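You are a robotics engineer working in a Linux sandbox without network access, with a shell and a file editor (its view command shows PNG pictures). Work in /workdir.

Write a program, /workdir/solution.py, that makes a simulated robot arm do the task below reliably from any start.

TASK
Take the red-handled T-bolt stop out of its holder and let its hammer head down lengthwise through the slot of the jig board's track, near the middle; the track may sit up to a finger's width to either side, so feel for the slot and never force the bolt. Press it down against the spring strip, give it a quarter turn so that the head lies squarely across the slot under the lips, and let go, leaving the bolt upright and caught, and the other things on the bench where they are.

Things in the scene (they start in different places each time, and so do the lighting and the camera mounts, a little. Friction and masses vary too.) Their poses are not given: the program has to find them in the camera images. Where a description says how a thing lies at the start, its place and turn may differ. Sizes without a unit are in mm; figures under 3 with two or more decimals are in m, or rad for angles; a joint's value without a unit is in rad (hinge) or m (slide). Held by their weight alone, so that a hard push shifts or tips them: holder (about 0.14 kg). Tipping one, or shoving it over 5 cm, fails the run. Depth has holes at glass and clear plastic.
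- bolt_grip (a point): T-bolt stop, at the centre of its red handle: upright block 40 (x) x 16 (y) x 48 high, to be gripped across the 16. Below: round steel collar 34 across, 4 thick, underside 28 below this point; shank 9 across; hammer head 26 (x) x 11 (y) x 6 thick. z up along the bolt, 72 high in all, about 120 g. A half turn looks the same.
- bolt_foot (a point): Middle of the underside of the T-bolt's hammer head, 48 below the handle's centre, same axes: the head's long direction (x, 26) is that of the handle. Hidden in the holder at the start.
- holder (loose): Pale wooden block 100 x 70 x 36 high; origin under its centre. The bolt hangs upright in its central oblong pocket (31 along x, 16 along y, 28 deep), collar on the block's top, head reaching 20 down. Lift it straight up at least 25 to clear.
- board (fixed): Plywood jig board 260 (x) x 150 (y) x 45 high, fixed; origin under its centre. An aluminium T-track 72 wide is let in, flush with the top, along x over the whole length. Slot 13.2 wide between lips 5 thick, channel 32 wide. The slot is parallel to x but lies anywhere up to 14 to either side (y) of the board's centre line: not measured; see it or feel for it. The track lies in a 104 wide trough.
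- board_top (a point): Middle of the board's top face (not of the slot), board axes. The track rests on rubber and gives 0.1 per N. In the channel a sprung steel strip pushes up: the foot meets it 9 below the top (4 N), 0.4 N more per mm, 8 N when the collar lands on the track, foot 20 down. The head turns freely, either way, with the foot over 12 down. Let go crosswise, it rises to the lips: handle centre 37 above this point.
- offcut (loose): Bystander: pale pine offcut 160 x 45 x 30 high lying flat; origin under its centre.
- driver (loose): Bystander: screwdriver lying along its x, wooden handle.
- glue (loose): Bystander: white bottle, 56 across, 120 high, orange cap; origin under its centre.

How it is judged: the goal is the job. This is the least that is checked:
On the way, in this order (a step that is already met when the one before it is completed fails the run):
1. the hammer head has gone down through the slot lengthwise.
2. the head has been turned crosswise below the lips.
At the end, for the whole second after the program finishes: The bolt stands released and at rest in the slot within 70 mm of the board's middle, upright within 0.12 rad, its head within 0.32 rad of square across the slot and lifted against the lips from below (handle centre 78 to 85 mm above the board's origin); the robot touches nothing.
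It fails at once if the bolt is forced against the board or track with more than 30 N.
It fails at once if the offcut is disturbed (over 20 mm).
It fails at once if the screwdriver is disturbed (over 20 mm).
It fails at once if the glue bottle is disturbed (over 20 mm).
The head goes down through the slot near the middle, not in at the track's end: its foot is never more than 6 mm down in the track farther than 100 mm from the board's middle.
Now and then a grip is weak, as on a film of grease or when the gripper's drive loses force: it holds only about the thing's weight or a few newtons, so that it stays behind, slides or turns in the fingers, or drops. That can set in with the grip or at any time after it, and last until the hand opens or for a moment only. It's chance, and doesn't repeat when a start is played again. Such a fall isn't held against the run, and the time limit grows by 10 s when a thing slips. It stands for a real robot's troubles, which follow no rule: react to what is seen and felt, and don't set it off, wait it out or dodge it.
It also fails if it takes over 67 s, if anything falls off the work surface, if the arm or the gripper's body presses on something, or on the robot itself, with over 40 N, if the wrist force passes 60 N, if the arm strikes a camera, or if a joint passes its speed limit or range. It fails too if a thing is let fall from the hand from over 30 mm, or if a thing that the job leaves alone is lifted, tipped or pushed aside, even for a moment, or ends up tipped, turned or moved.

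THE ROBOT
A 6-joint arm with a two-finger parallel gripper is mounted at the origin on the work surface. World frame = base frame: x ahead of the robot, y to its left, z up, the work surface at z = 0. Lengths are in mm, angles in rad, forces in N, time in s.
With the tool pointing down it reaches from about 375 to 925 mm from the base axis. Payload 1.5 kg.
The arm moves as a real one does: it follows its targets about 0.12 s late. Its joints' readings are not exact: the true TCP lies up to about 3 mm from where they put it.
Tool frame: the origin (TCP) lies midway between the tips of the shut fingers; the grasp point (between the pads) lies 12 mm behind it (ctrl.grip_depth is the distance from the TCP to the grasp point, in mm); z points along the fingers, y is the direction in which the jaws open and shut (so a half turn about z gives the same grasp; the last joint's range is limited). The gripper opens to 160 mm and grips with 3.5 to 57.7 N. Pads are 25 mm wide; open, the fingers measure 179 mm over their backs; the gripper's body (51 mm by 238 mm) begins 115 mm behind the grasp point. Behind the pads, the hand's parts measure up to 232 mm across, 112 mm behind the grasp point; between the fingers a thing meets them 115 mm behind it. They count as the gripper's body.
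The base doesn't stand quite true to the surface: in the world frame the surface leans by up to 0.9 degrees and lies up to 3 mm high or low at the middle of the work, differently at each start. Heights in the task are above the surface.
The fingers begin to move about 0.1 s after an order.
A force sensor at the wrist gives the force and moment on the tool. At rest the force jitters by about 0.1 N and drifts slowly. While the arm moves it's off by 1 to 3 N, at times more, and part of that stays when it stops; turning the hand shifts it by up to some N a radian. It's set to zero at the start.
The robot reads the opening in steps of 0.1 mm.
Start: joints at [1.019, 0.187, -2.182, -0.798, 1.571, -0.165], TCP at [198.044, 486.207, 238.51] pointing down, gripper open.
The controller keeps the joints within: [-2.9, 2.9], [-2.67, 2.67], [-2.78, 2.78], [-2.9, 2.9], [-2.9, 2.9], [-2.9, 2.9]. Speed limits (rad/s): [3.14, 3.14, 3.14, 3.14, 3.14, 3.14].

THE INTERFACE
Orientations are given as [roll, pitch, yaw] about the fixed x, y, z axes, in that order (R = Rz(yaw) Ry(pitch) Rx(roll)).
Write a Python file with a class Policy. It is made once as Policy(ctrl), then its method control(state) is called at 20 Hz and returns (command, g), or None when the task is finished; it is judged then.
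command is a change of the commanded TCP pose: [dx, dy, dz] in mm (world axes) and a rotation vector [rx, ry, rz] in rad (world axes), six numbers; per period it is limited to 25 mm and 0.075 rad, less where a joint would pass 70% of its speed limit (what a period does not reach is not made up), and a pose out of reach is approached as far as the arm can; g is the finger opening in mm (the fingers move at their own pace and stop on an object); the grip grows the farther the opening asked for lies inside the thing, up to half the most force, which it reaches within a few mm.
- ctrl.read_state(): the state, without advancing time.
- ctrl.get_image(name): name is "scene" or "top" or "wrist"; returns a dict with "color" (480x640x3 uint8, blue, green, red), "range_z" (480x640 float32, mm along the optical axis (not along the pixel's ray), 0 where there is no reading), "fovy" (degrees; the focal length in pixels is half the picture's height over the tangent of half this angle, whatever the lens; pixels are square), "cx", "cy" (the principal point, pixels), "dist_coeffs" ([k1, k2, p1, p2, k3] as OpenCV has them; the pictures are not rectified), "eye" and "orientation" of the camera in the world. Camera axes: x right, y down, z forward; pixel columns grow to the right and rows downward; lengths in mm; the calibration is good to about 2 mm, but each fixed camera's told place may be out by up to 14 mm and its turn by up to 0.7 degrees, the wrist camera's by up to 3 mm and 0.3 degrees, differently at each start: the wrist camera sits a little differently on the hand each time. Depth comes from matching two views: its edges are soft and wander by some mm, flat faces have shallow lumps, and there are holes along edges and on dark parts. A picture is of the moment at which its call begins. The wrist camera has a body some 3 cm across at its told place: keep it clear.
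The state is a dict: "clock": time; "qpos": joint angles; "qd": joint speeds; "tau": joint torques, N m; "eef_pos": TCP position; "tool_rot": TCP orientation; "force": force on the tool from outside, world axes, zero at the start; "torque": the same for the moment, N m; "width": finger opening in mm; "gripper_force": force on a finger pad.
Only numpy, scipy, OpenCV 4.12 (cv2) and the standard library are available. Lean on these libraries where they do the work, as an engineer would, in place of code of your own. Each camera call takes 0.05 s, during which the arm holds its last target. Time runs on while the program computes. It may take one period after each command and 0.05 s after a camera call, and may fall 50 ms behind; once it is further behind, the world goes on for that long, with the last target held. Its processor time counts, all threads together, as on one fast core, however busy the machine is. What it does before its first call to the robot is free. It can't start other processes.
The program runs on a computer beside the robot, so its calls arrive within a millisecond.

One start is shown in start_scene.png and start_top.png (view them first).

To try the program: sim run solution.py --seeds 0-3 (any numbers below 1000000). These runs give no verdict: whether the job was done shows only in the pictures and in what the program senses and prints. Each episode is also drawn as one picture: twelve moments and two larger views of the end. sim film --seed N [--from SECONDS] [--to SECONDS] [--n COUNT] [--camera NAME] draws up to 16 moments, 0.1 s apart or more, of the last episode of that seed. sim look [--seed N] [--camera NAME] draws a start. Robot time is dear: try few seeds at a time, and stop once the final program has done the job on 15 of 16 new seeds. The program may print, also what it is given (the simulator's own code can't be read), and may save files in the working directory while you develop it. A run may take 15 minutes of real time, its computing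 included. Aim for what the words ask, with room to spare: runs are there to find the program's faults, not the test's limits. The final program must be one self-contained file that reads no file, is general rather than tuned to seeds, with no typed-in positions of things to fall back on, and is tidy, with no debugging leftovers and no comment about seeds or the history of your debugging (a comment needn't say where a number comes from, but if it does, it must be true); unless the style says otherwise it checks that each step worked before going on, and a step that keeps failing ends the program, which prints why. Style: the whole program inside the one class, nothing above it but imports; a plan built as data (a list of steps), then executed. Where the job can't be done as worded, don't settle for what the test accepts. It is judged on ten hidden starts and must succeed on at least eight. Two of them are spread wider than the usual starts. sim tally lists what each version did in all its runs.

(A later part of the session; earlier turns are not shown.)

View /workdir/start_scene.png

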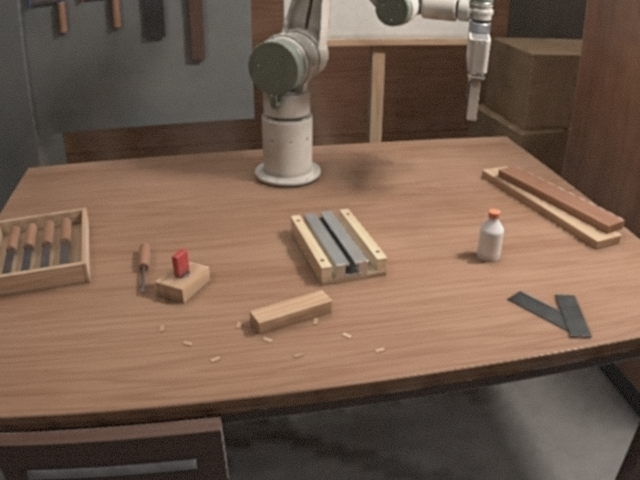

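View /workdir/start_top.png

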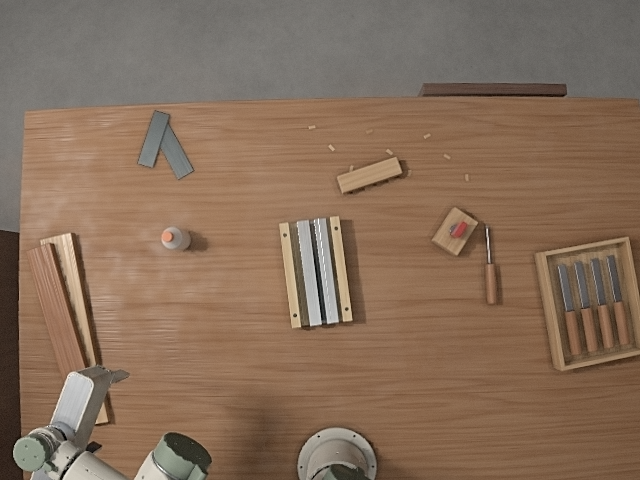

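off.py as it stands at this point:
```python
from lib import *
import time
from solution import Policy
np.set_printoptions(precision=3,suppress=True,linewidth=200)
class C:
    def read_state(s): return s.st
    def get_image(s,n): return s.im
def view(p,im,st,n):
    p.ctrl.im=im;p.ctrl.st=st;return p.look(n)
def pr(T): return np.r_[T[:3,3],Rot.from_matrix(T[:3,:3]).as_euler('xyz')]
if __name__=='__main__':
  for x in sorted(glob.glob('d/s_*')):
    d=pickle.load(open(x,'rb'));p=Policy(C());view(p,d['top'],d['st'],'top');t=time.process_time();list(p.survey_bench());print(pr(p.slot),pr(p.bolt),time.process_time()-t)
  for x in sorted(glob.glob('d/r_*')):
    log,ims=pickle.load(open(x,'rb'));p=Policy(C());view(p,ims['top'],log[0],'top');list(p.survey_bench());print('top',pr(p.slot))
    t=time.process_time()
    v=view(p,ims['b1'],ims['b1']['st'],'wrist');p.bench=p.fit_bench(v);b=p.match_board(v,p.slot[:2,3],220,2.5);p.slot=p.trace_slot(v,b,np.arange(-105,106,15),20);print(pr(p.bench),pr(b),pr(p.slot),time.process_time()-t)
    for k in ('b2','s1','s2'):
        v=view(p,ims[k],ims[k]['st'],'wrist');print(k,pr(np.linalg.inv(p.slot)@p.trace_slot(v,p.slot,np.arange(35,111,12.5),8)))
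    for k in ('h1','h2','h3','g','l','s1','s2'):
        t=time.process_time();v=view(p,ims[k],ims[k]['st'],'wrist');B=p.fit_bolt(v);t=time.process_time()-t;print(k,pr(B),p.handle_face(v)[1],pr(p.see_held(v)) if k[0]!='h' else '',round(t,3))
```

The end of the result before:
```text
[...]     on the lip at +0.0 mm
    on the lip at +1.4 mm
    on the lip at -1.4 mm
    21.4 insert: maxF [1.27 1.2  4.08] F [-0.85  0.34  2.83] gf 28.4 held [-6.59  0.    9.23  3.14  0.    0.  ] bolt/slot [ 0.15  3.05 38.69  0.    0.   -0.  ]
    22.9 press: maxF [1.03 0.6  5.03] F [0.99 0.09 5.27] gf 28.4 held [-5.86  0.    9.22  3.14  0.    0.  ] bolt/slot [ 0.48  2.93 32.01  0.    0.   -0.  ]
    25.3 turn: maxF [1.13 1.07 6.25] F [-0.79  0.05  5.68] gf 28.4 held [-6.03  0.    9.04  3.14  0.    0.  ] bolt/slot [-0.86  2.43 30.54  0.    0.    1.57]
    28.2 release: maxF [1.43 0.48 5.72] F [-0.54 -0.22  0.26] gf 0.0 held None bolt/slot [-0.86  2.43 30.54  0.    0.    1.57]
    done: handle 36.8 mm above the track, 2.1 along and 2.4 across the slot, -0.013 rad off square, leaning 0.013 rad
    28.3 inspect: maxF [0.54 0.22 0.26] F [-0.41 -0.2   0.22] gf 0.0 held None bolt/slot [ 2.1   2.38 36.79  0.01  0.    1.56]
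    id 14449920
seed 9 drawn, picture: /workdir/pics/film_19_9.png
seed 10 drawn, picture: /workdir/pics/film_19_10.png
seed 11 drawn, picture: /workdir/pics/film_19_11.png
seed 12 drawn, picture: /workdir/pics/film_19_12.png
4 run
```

```bash
cd /workdir; cat > show.py <<'E'
from off import *
import sys
log,ims=pickle.load(open(sys.argv[1],'rb'));a=int(sys.argv[2]);b=int(sys.argv[3]);t=[]
for i,e in list(enumerate(ims))[a:b]:
    im=e[0]['color'].copy();cv2.putText(im,f"{i} {e[3]} t{e[1]['clock']:.1f} w{e[1]['width']:.1f}",(5,25),0,.8,(255,255,255),2);t.append(cv2.resize(im,(480,360)))
while len(t)%4:t.append(t[0]*0)
cv2.imwrite(sys.argv[4],np.vstack([np.hstack(t[i:i+4]) for i in range(0,len(t),4)]))
E
python3 show.py d/e_14450014.pkl 7 23 m0.png; python3 show.py d/e_14449917.pkl 7 27 m1.png;python3 - <<'E'
from off import *
for f,a,b in(('14450014',12.3,20.5),('14449917',12.5,18),('14449920',12.1,13.2)):
    log,ims=pickle.load(open(f'd/e_{f}.pkl','rb'));print(f)
    for k,l in enumerate(log):
        if a<l['clock']<b and (l['clock']<a+1 or k%6==0):print(round(l['clock'],2),l['eef_pos'],l['force'],round(l['width'],1),round(l['gripper_force'],1))
    p=Policy(C())
    for e in ims[7:12]:
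        v=view(p,*e[:3]);F,s=p.handle_face(v);print(pr(np.linalg.inv(v['tool'])@F),s,e[1]['width'])
E
```

View /workdir/m0.png

View /workdir/m1.png

```text
14450014
12.34 [618.39    9.204 104.837] [-0.721  0.484 -1.52 ] 15.9 28.8
12.39 [616.405  24.875 104.808] [-0.638  1.047 -1.453] 15.9 28.8
12.44 [614.572  39.302 104.78 ] [-0.942  0.884 -1.507] 15.9 28.8
12.49 [612.906  52.354 104.749] [-0.779  0.418 -2.003] 15.9 28.8
12.54 [611.425  63.92  104.716] [-0.274  0.168 -1.832] 15.9 28.8
12.59 [610.429  73.869 104.946] [-0.518  0.506 -0.739] 20.2 0.0
12.64 [609.713  82.224 105.259] [-0.324  0.749 -0.078] 26.4 0.0
12.69 [608.577  88.853 105.073] [-0.343  0.179 -0.277] 28.7 0.0
12.74 [607.709  93.709 104.92 ] [-0.587 -0.237 -1.155] 25.2 0.0
12.79 [607.409  97.067 105.062] [-0.9    1.131 -0.879] 17.3 1.9
12.84 [607.154  98.939 104.937] [-0.571 -0.084  0.324] 16.4 28.0
12.89 [607.157  99.806 104.832] [-0.573 -1.071  1.006] 16.4 28.2
12.94 [607.282 100.154 104.78 ] [-0.833 -1.308  1.604] 16.4 28.2
12.99 [607.349 100.167 104.671] [-0.923 -1.494  2.264] 16.4 28.2
13.04 [607.4   100.149 104.6  ] [-1.149 -1.311  2.777] 16.4 28.2
13.14 [607.41  100.21  104.481] [-1.129 -1.228  3.633] 16.4 28.4
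13.19 [607.413 100.219 104.432] [-1.237 -1.479  4.147] 16.4 28.4
13.24 [607.385 100.273 104.382] [-1.197 -1.613  4.439] 16.5 28.5
13.29 [607.346 100.357 104.342] [-1.029 -1.471  4.504] 16.5 28.6
13.49 [607.171 101.028 104.177] [-0.945 -1.682  5.299] 16.5 28.9
13.79 [606.677 104.073 104.455] [-0.131 -1.311  2.896] 16.4 28.4
14.09 [605.166 108.698 105.038] [-0.671 -0.591 -1.672] 16.4 27.9
14.39 [605.729 112.936 107.379] [ 0.224 -0.363 -2.169] 16.4 27.6
14.69 [606.006 114.914 108.568] [ 0.004 -0.422 -1.574] 16.4 27.6
14.99 [607.781 114.745 110.873] [-0.091 -0.126 -1.746] 16.4 27.6
15.34 [608.231 114.659 111.482] [-0.362 -0.197 -2.207] 16.4 27.6
15.64 [608.146 114.424 112.143] [-0.004 -0.315 -1.33 ] 16.4 27.6
15.94 [606.047 110.805 112.371] [-0.388 -0.26  -1.325] 16.4 27.6
16.24 [603.065 105.879 112.518] [-0.394 -0.502 -1.854] 16.4 27.6
16.54 [601.134 102.014 113.572] [-0.138 -0.897 -1.868] 16.4 27.6
16.84 [600.205 100.523 113.422] [-0.617 -0.637 -1.406] 16.4 27.6
17.14 [599.462  99.747 112.228] [-0.549 -0.704 -1.665] 16.4 27.6
17.49 [599.307  99.623 112.02 ] [-0.417 -0.606 -1.159] 16.4 27.6
17.79 [599.073  99.898 110.88 ] [-0.615 -0.628 -1.684] 16.4 27.6
18.09 [599.858 102.629 110.72 ] [-0.574 -0.538 -2.049] 16.4 27.6
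18.39 [601.096 106.472 110.761] [-0.292 -0.344 -1.49 ] 16.4 27.6
18.69 [602.32  110.261 110.813] [ 0.309 -0.467 -1.654] 16.4 27.6
18.99 [603.334 112.908 111.249] [-0.368  0.065 -1.794] 16.4 27.6
19.29 [603.822 114.069 111.58 ] [-0.149 -0.224 -1.85 ] 16.4 27.6
19.59 [604.093 114.823 111.846] [-0.143 -0.141 -1.776] 16.4 27.6
19.94 [604.345 114.951 112.291] [-0.185 -0.136 -1.72 ] 16.4 27.6
20.24 [604.382 114.95  112.357] [-0.06  -0.095 -2.008] 16.4 27.6
[-13.857  -0.045  -8.849  -3.13   -0.191  -1.935] [15.313 10.855] 16.385
[ 7.843  0.045 -8.766 -2.934  0.059  3.127] [22.444 14.451] 16.385
[-13.852  -0.739  -8.76    3.098  -0.132  -1.628] [13.837 11.893] 16.385
[ 1.366  1.395 -9.13  -2.918  0.031  3.   ] [34.664 14.042] 16.385
[ -3.252 -53.039 110.107  -3.134  -0.171  -1.589] [43.524 37.572] 89.948
14449917
12.53 [502.762 -68.631 101.786] [-1.172 -0.43  -0.246] 15.9 28.8
12.57 [503.138 -52.519 101.696] [ 0.133  0.664 -1.175] 15.9 28.8
12.62 [503.477 -37.631 101.61 ] [-0.602  0.85  -1.121] 15.9 28.8
12.68 [503.779 -24.118 101.53 ] [-0.547  0.966 -1.455] 15.9 28.8
12.72 [504.04  -12.099 101.47 ] [-0.492  0.909 -1.324] 15.9 28.8
12.78 [504.483  -1.766 101.709] [-0.351  1.108 -0.289] 20.2 0.0
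12.82 [504.584   7.05  101.83 ] [0.087 1.46  0.653] 26.4 0.0
12.88 [504.32   14.289 101.666] [-0.466  1.617 -0.126] 28.7 0.0
12.93 [504.68   19.811 101.991] [-0.498  1.053 -0.017] 25.2 0.0
12.97 [505.113  23.709 102.313] [-0.272  2.244  0.764] 17.4 14.8
13.03 [505.238  26.345 102.333] [-0.159  0.964  0.408] 16.9 27.3
13.07 [505.24   27.71  102.236] [-0.526  0.929  0.635] 16.9 27.4
13.12 [505.288  28.005 102.149] [-0.48   0.384  1.338] 16.9 27.5
13.18 [505.34   28.002 102.071] [-0.436  0.196  1.744] 16.9 27.6
13.22 [505.384  27.985 102.011] [-0.542  0.149  2.149] 16.9 27.6
13.32 [505.382  28.016 101.912] [-0.172  0.228  2.686] 16.9 27.7
13.38 [505.32   28.045 101.868] [-0.175  0.142  3.106] 16.9 27.7
13.43 [504.956  28.121 101.885] [1.293 0.484 2.011] 16.9 27.6
13.47 [503.518  28.186 102.408] [-0.166 -0.289 -1.587] 16.9 27.1
13.78 [503.12   28.807 109.193] [-0.462  0.243 -1.488] 16.9 27.1
14.12 [502.609  28.928 105.139] [-0.508  0.204 -1.753] 16.9 27.1
14.43 [502.793  28.991 104.639] [-0.397  0.447 -0.919] 16.9 27.1
14.72 [503.41   28.912 104.639] [-0.346  0.522 -0.655] 16.9 27.1
15.03 [503.202  28.935 102.717] [-0.388  0.413 -0.811] 16.9 27.1
15.32 [503.769  28.901 101.874] [-1.015  0.679  2.974] 16.9 27.6
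15.68 [501.49   29.279 103.633] [-0.793  0.613 -1.376] 16.9 27.1
15.97 [502.608  30.466 104.654] [-0.372  0.296 -1.187] 16.9 27.1
16.27 [503.294  30.404 104.848] [-0.321  0.247 -0.965] 16.9 27.1
16.57 [503.618  30.363 103.499] [-0.327  0.21  -1.152] 16.9 27.1
16.88 [504.104  30.305 102.319] [-0.566  0.444  0.038] 16.9 27.3
17.23 [504.171  30.371 101.848] [-0.904  0.533  3.46 ] 16.9 27.6
17.52 [502.948  30.227 105.722] [ 0.576  0.729 -0.298] 16.9 27.1
17.82 [502.934  27.704 105.189] [-0.169  0.462 -1.17 ] 16.9 27.1
[ 2.259  0.132 -8.822 -2.899  0.     3.116] [36.898 14.467] 16.95
[ 2.35   0.146 -8.575 -2.949  0.008  3.115] [36.997 14.357] 16.95
[ 2.445  0.174 -8.771 -2.909  0.009  3.119] [36.96  14.411] 16.95
[ 2.103  0.15  -8.623 -2.944  0.016  3.111] [37.259 14.222] 16.95
[ 2.426  0.13  -8.788 -2.902  0.008  3.125] [36.928 14.615] 16.95
14449920
12.13 [538.022  23.01  104.596] [ 0.758  1.326 -0.288] 15.9 28.8
12.18 [549.467  35.927 104.479] [-0.204  0.672 -1.291] 15.9 28.8
12.23 [559.982  47.823 104.345] [-0.595  0.92  -1.371] 15.9 28.8
12.28 [569.378  58.494 104.197] [ 0.89  1.24 -0.7 ] 15.9 28.8
12.33 [577.519  67.755 104.044] [ 0.57   1.023 -1.085] 15.9 28.8
12.38 [584.47   75.449 104.048] [ 0.536  1.044 -0.565] 20.2 0.0
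12.43 [590.075  81.634 104.098] [ 0.299  0.79  -0.512] 26.4 0.4
12.48 [594.053  86.207 103.953] [0.461 1.626 0.08 ] 28.7 0.0
12.53 [596.721  89.32  103.801] [ 0.581  1.462 -0.036] 25.2 0.0
12.58 [598.306  91.061 103.742] [-0.096  1.8   -0.036] 17.3 0.1
12.63 [599.037  91.665 103.887] [-0.096  1.096 -1.339] 16.0 28.3
12.68 [599.521  91.575 104.238] [-0.413  0.855 -0.886] 16.0 28.3
12.73 [599.89   91.372 104.468] [-0.295  0.38  -1.051] 16.0 28.3
12.83 [600.459  91.572 105.3  ] [-0.47   0.766 -0.961] 16.0 28.3
12.88 [601.021  91.441 105.913] [-0.454  0.519 -0.581] 16.0 28.3
12.93 [601.667  91.487 106.403] [-0.867  0.634 -1.183] 16.0 28.3
12.98 [602.989  91.581 107.063] [-0.562  1.199 -1.503] 16.0 28.3
13.03 [605.465  91.186 108.35 ] [-0.027  0.525 -1.427] 16.0 28.3
13.08 [608.321  90.622 110.059] [ 0.321 -0.027 -0.375] 16.0 28.3
13.18 [610.043  90.3   111.069] [ 0.017  0.506 -0.793] 16.0 28.3
[ -6.663   0.078 -14.718  -3.128   0.005  -3.102] [38.013 14.333] 16.046
[ -6.251   0.212 -14.846   3.134  -0.003  -3.108] [36.856 14.067] 16.046
[ -6.353   0.014 -14.936  -3.125   0.009  -3.103] [38.023 14.509] 16.046
[ -5.847   0.077 -14.831  -3.071   0.019  -3.113] [36.985 14.406] 16.046
[ -6.806   0.167 -14.823  -3.106   0.017  -3.109] [38.164 14.107] 16.046
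```

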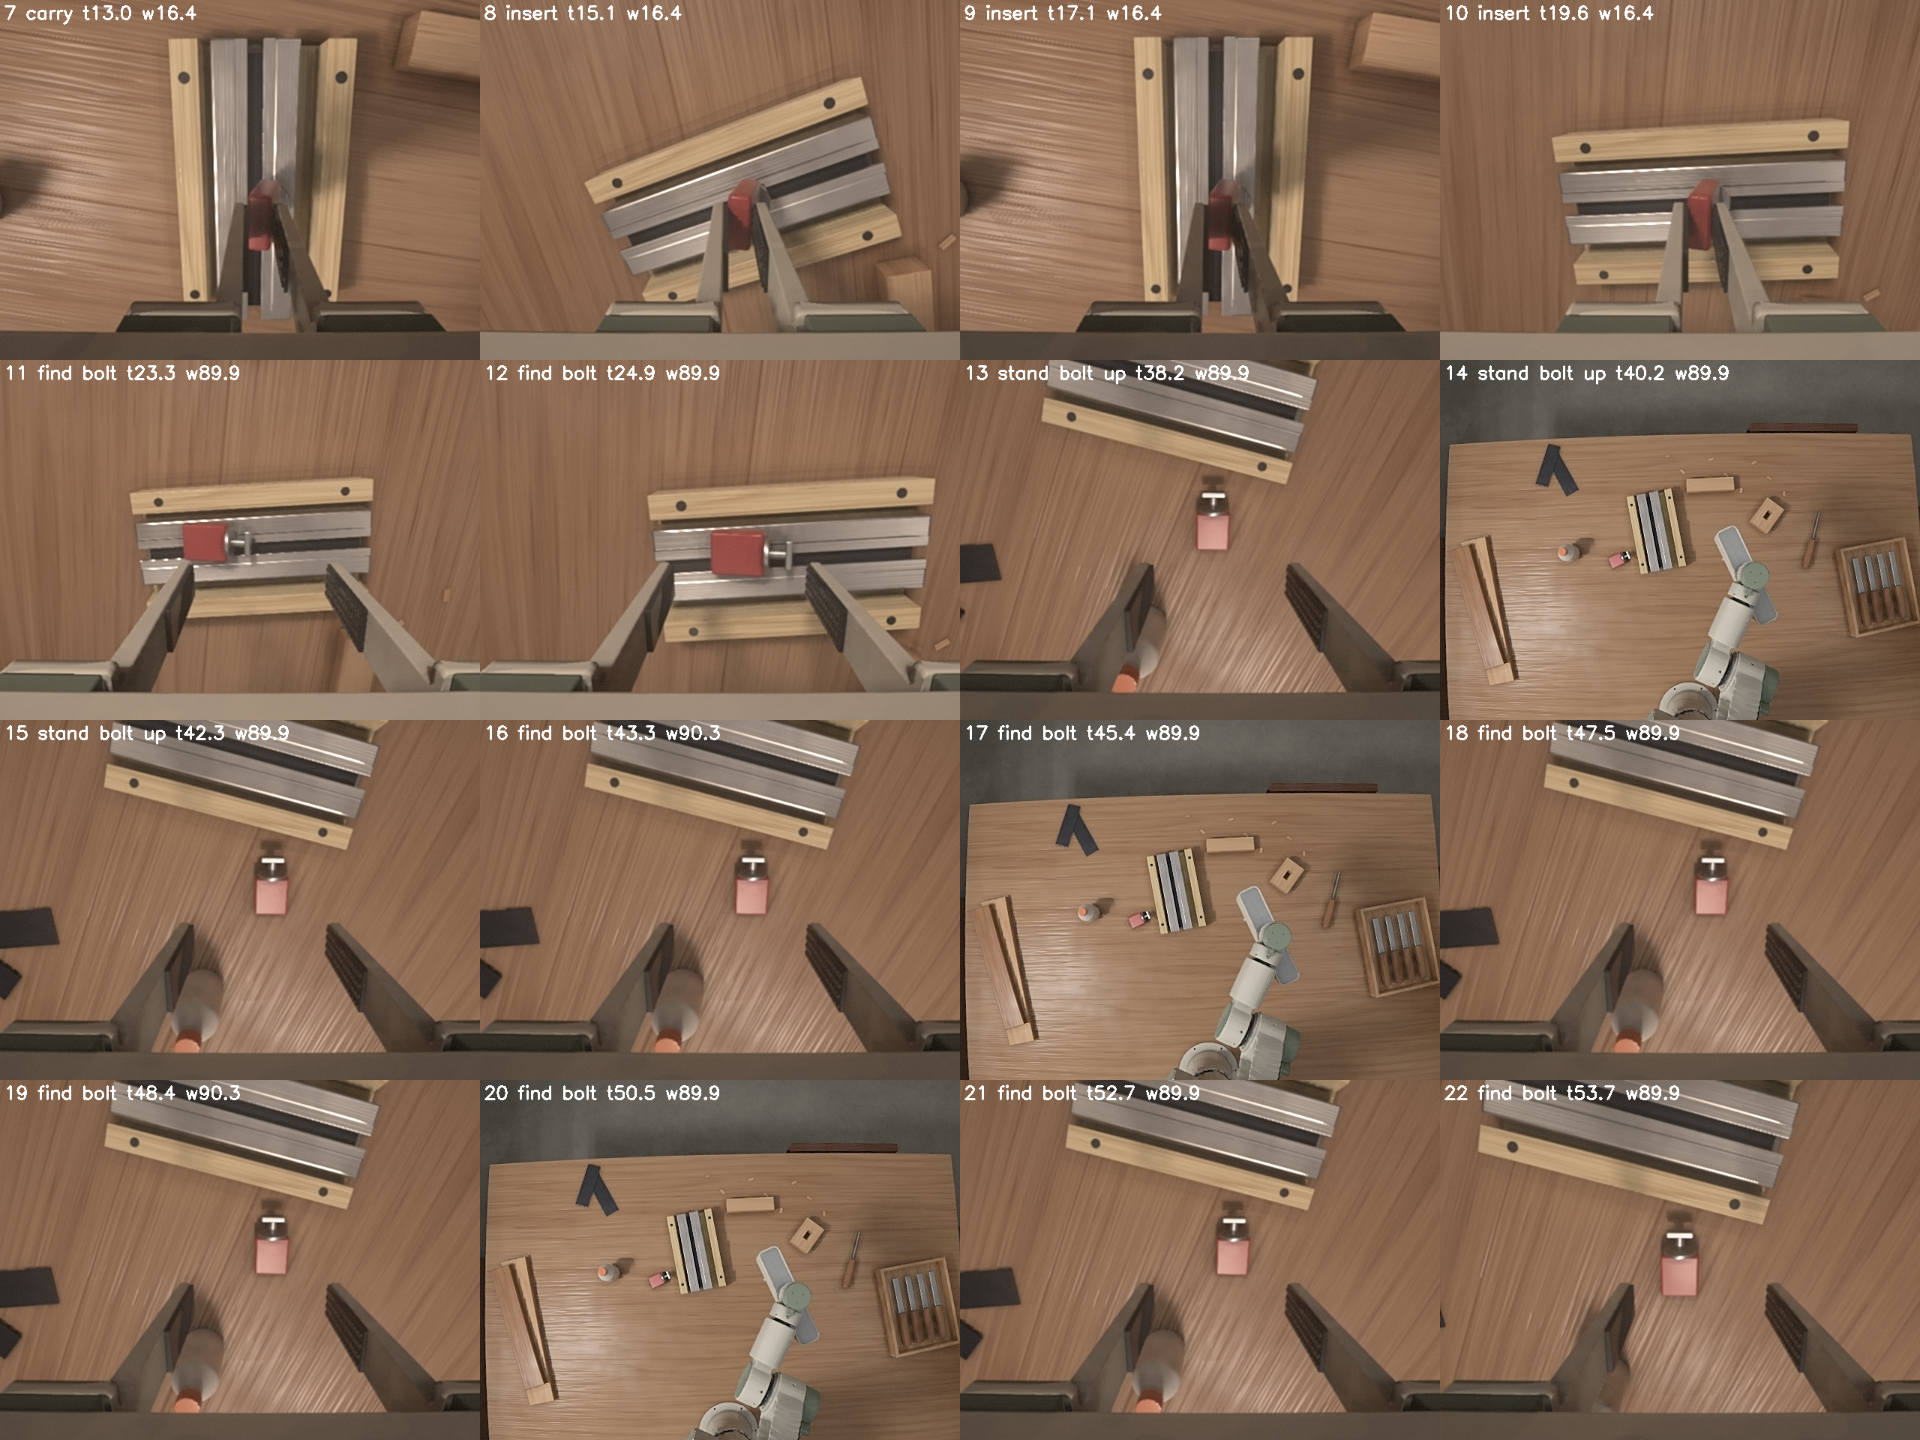

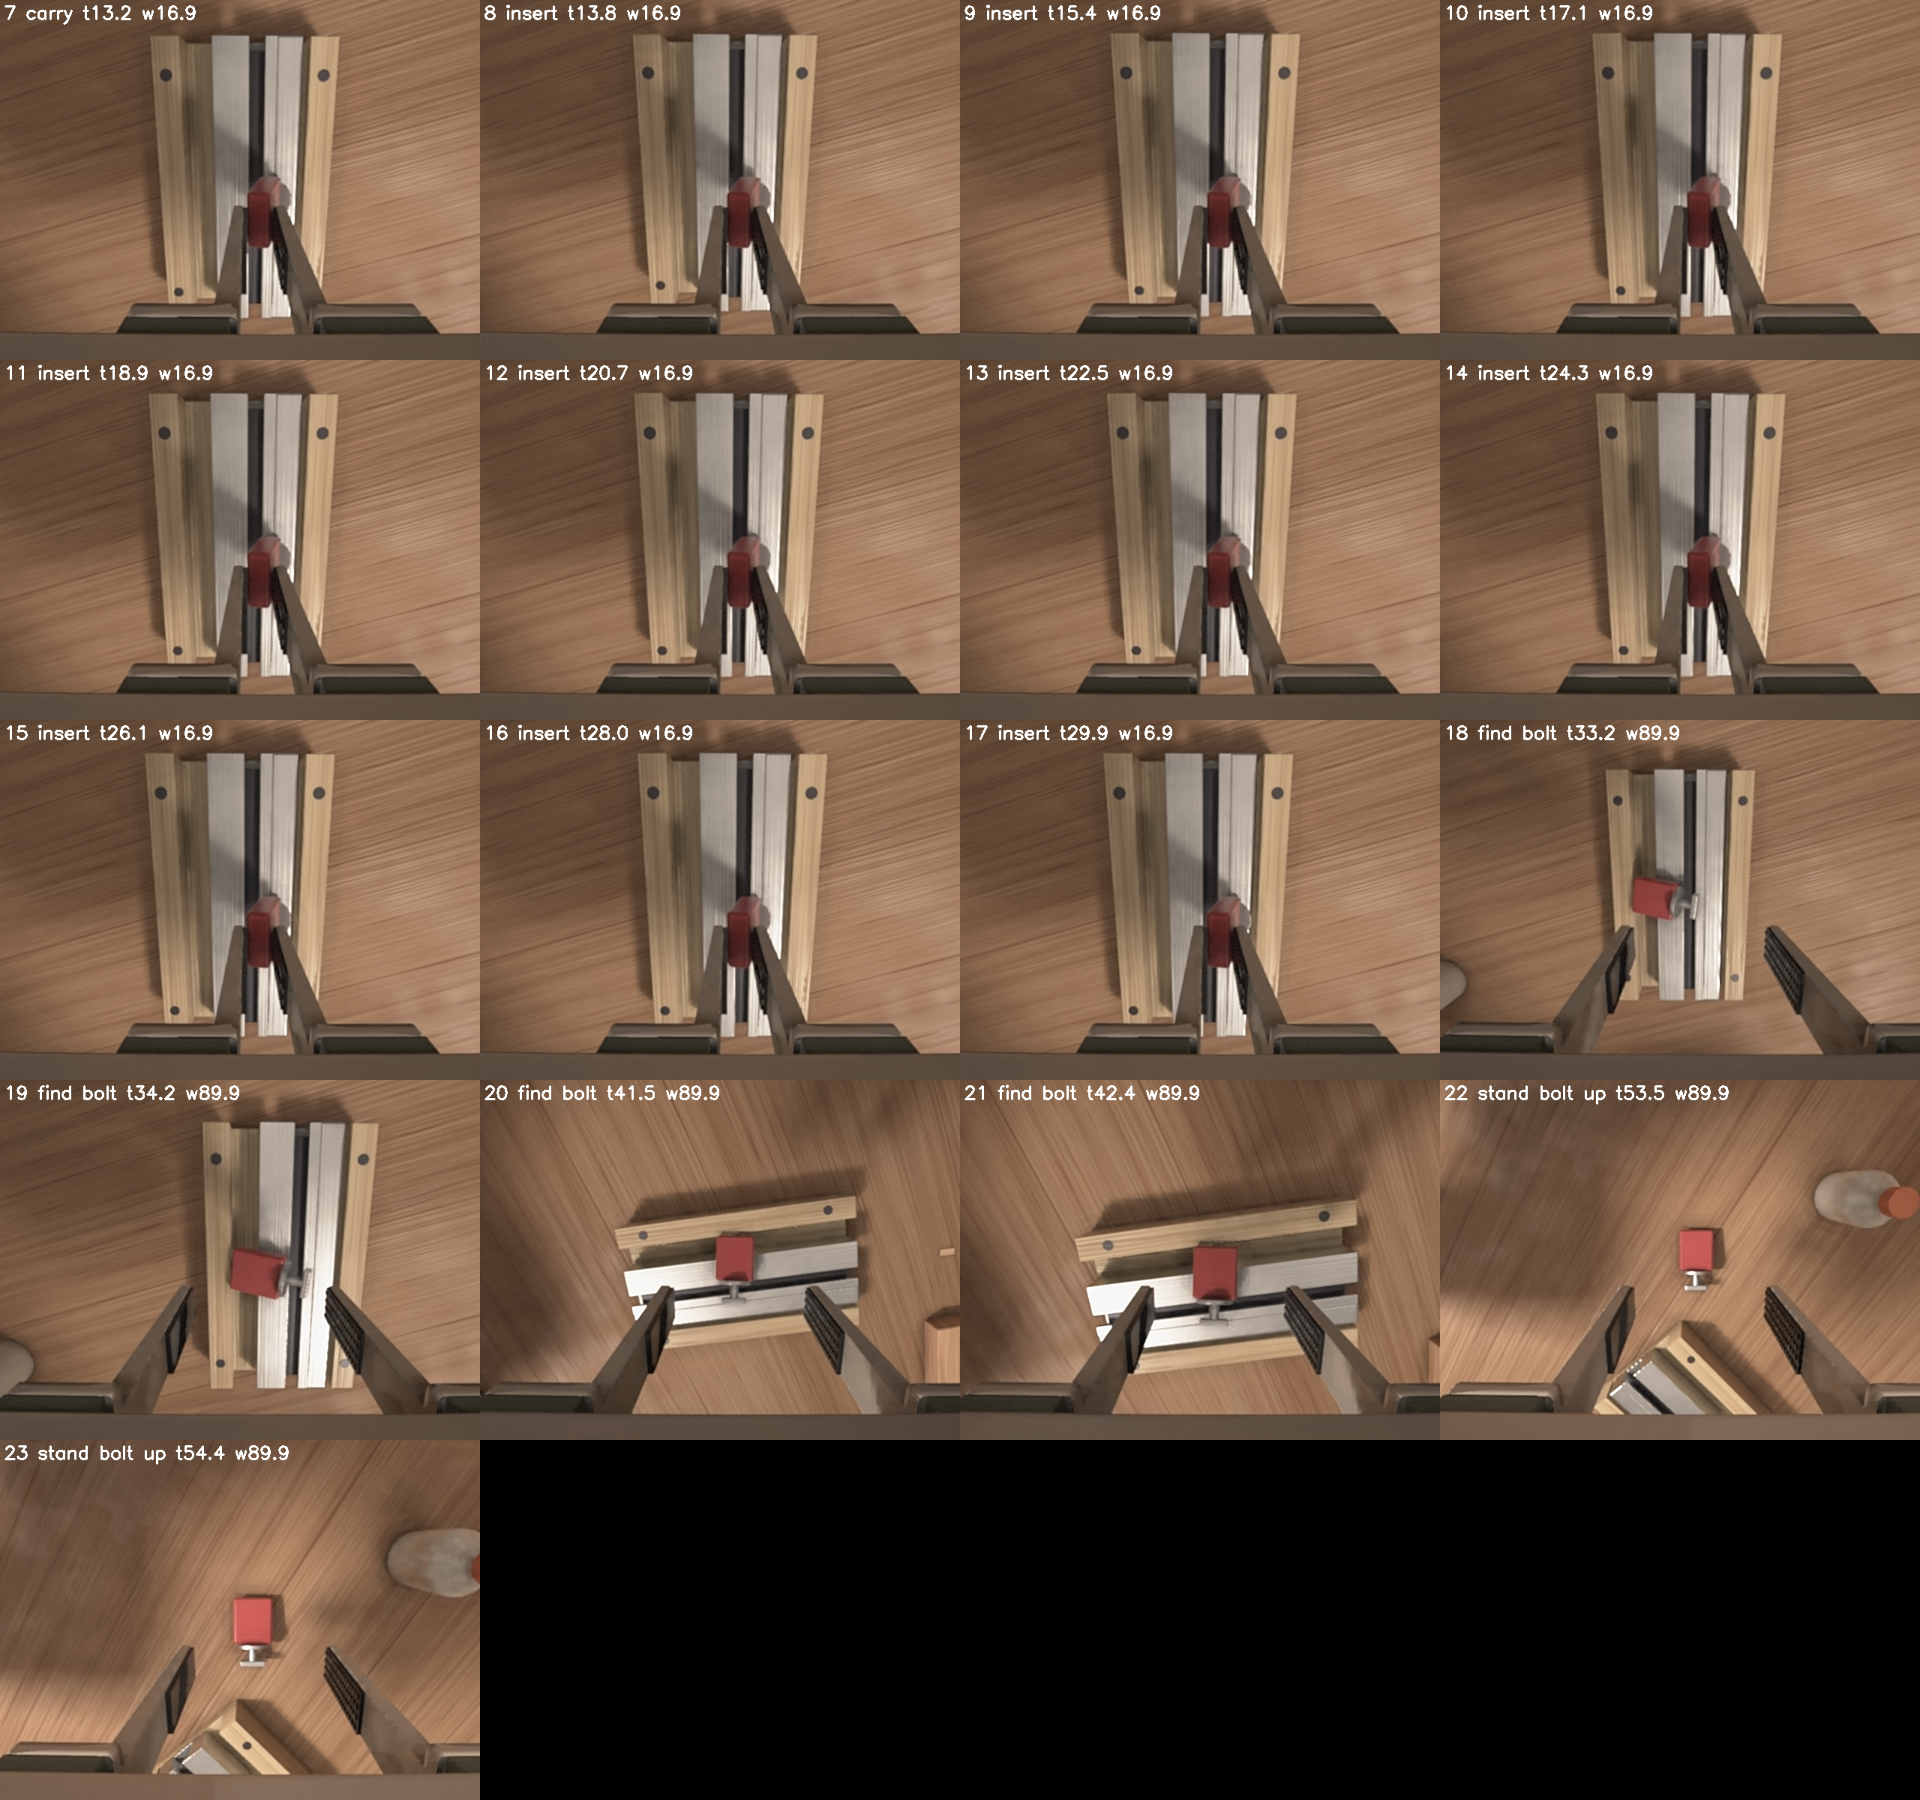

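```bash
cd /workdir; cat > col.py <<'E'
from off import *
sel=[('14450014',[7,8,13,14,0]),('14449917',[7,0,23]),('14170376',[-2,0]),('14170249',[3,1])]
def feat(c):
    c=cv2.GaussianBlur(c,(3,3),0).astype(np.float32);b,g,r=cv2.split(c)
    h,s,v=cv2.split(cv2.cvtColor(c/255,cv2.COLOR_BGR2HSV));return (h+180)%360-180,s,v
t=[]
for f,idx in sel:
    log,ims=pickle.load(open(f'd/e_{f}.pkl','rb'))
    for i in idx:
        c=ims[i][0]['color'];h,s,v=feat(c);w=np.median(h[s>.25]);print(f,i,'wood',w,np.median(s[s>.25]))
        o=c.copy()
        for lim,col in((16,(255,0,0)),(14,(255,255,0)),(12,(0,255,255)),(10,(0,255,0))):
            o[(h<lim)&(h>-25)&(s>.22)&(v>.1)]=col
        t.append(o)
cv2.imwrite('m.png',np.vstack([np.hstack(t[i:i+3]) for i in range(0,12,3)]))
log,ims=pickle.load(open(f'd/e_14450014.pkl','rb'))
h,s,v=feat(ims[13][0]['color']);print(h[195:260:6,322:360:5].round(),s[195:260:6,322:360:5].round(2))
h,s,v=feat(ims[7][0]['color']);print(h[255:335:6,332:362:4].round(),s[255:335:6,332:362:4].round(2),v[255:335:6,332:362:4].round(2))
E
python3 col.py
```

View /workdir/m.png

```text
14450014 7 wood 25.263138 0.39333326
14450014 8 wood 24.999985 0.42253512
14450014 13 wood 24.999985 0.4154929
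14450014 14 wood 26.89653 0.3972602
14450014 0 wood 26.808502 0.39822996
14449917 7 wood 25.909073 0.42105255
14449917 0 wood 28.88887 0.43124992
14449917 23 wood 25.333313 0.43373486
14170376 -2 wood 24.590149 0.43356636
14170376 0 wood 26.511612 0.41353375
14170249 3 wood 25.161255 0.4173227
14170249 1 wood 25.263138 0.41666657
[[24. 24. 24. 26. 25. 24. 23. 25.]
 [22. 24. 23. 26. 23. 24. 22. 19.]
 [10. 13. 18. 30. 18. 13. 11.  9.]
 [10. 11. 10. 12. 11. 11. 10. 10.]
 [10. 11. 12. 12. 12. 12. 12. 11.]
 [11. 12. 12. 12. 13. 13. 12. 11.]
 [11. 12. 12. 13. 13. 13. 13. 12.]
 [12. 13. 13. 13. 13. 13. 13. 12.]
 [12. 13. 13. 13. 14. 14. 12. 12.]
 [12. 12. 12. 13. 13. 14. 13. 13.]
 [20. 19. 19. 20. 20. 21. 20. 22.]] [[0.39 0.39 0.34 0.17 0.32 0.39 0.4  0.43]
 [0.4  0.36 0.32 0.26 0.29 0.34 0.37 0.44]
 [0.42 0.37 0.24 0.09 0.23 0.33 0.4  0.47]
 [0.37 0.35 0.34 0.34 0.34 0.35 0.35 0.41]
 [0.36 0.34 0.33 0.32 0.33 0.33 0.33 0.42]
 [0.35 0.33 0.32 0.32 0.32 0.32 0.33 0.44]
 [0.34 0.33 0.32 0.32 0.31 0.31 0.31 0.44]
 [0.33 0.32 0.32 0.32 0.31 0.31 0.32 0.43]
 [0.32 0.32 0.31 0.3  0.3  0.3  0.31 0.46]
 [0.31 0.3  0.3  0.3  0.29 0.3  0.31 0.49]
 [0.43 0.42 0.41 0.42 0.44 0.42 0.43 0.43]]
[[22. 13. 12. 10. 12. 14. 12. 14.]
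 [10.  7.  9.  8.  8.  7.  9. 11.]
 [12. 10. 10.  9.  8. 10.  8. 12.]
 [15. 14. 12. 10.  9. 11.  9. 11.]
 [15. 14. 11. 13. 11. 10. 10. 12.]
 [17. 15. 12. 12. 12. 11. 11. 14.]
 [17. 16. 14. 12. 14. 11. 12. 15.]
 [16. 17. 14. 14. 12. 12. 12. 16.]
 [17. 13. 13. 12. 12. 12. 13. 16.]
 [13. 11. 12. 10. 10. 10. 10. 10.]
 [10.  8.  8.  9.  8.  6.  7. 13.]
 [ 7.  8.  7.  6.  6.  5.  6. 12.]
 [ 7.  6.  6.  6.  6.  6.  6. 12.]
 [13.  8.  7.  7.  9.  9. 10. 21.]] [[0.32 0.26 0.36 0.37 0.34 0.3  0.28 0.31]
 [0.43 0.47 0.49 0.47 0.46 0.44 0.43 0.39]
 [0.42 0.36 0.39 0.41 0.42 0.43 0.46 0.46]
 [0.36 0.37 0.38 0.4  0.42 0.44 0.44 0.42]
 [0.35 0.36 0.36 0.39 0.41 0.41 0.44 0.42]
 [0.32 0.34 0.36 0.38 0.39 0.4  0.42 0.38]
 [0.32 0.34 0.37 0.38 0.39 0.41 0.41 0.38]
 [0.33 0.36 0.37 0.38 0.38 0.39 0.4  0.36]
 [0.36 0.38 0.4  0.38 0.38 0.37 0.4  0.36]
 [0.38 0.41 0.42 0.4  0.41 0.44 0.45 0.39]
 [0.42 0.45 0.46 0.48 0.48 0.48 0.52 0.45]
 [0.42 0.45 0.46 0.48 0.49 0.5  0.54 0.46]
 [0.43 0.46 0.48 0.49 0.51 0.52 0.55 0.4 ]
 [0.4  0.45 0.42 0.43 0.41 0.41 0.37 0.22]] [[0.24 0.42 0.39 0.38 0.41 0.46 0.47 0.44]
 [0.38 0.42 0.39 0.39 0.38 0.36 0.36 0.38]
 [0.37 0.45 0.4  0.37 0.35 0.34 0.31 0.29]
 [0.3  0.33 0.32 0.31 0.3  0.31 0.29 0.26]
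 [0.27 0.29 0.29 0.28 0.27 0.29 0.27 0.24]
 [0.25 0.28 0.27 0.27 0.26 0.26 0.25 0.23]
 [0.26 0.27 0.26 0.26 0.26 0.26 0.24 0.21]
 [0.26 0.27 0.27 0.25 0.25 0.26 0.24 0.21]
 [0.27 0.29 0.27 0.26 0.25 0.25 0.22 0.21]
 [0.29 0.31 0.28 0.29 0.29 0.28 0.27 0.23]
 [0.33 0.38 0.37 0.38 0.44 0.47 0.39 0.29]
 [0.54 0.63 0.6  0.59 0.58 0.55 0.46 0.39]
 [0.55 0.64 0.62 0.6  0.58 0.56 0.46 0.44]
 [0.26 0.35 0.41 0.45 0.52 0.54 0.49 0.57]]
```

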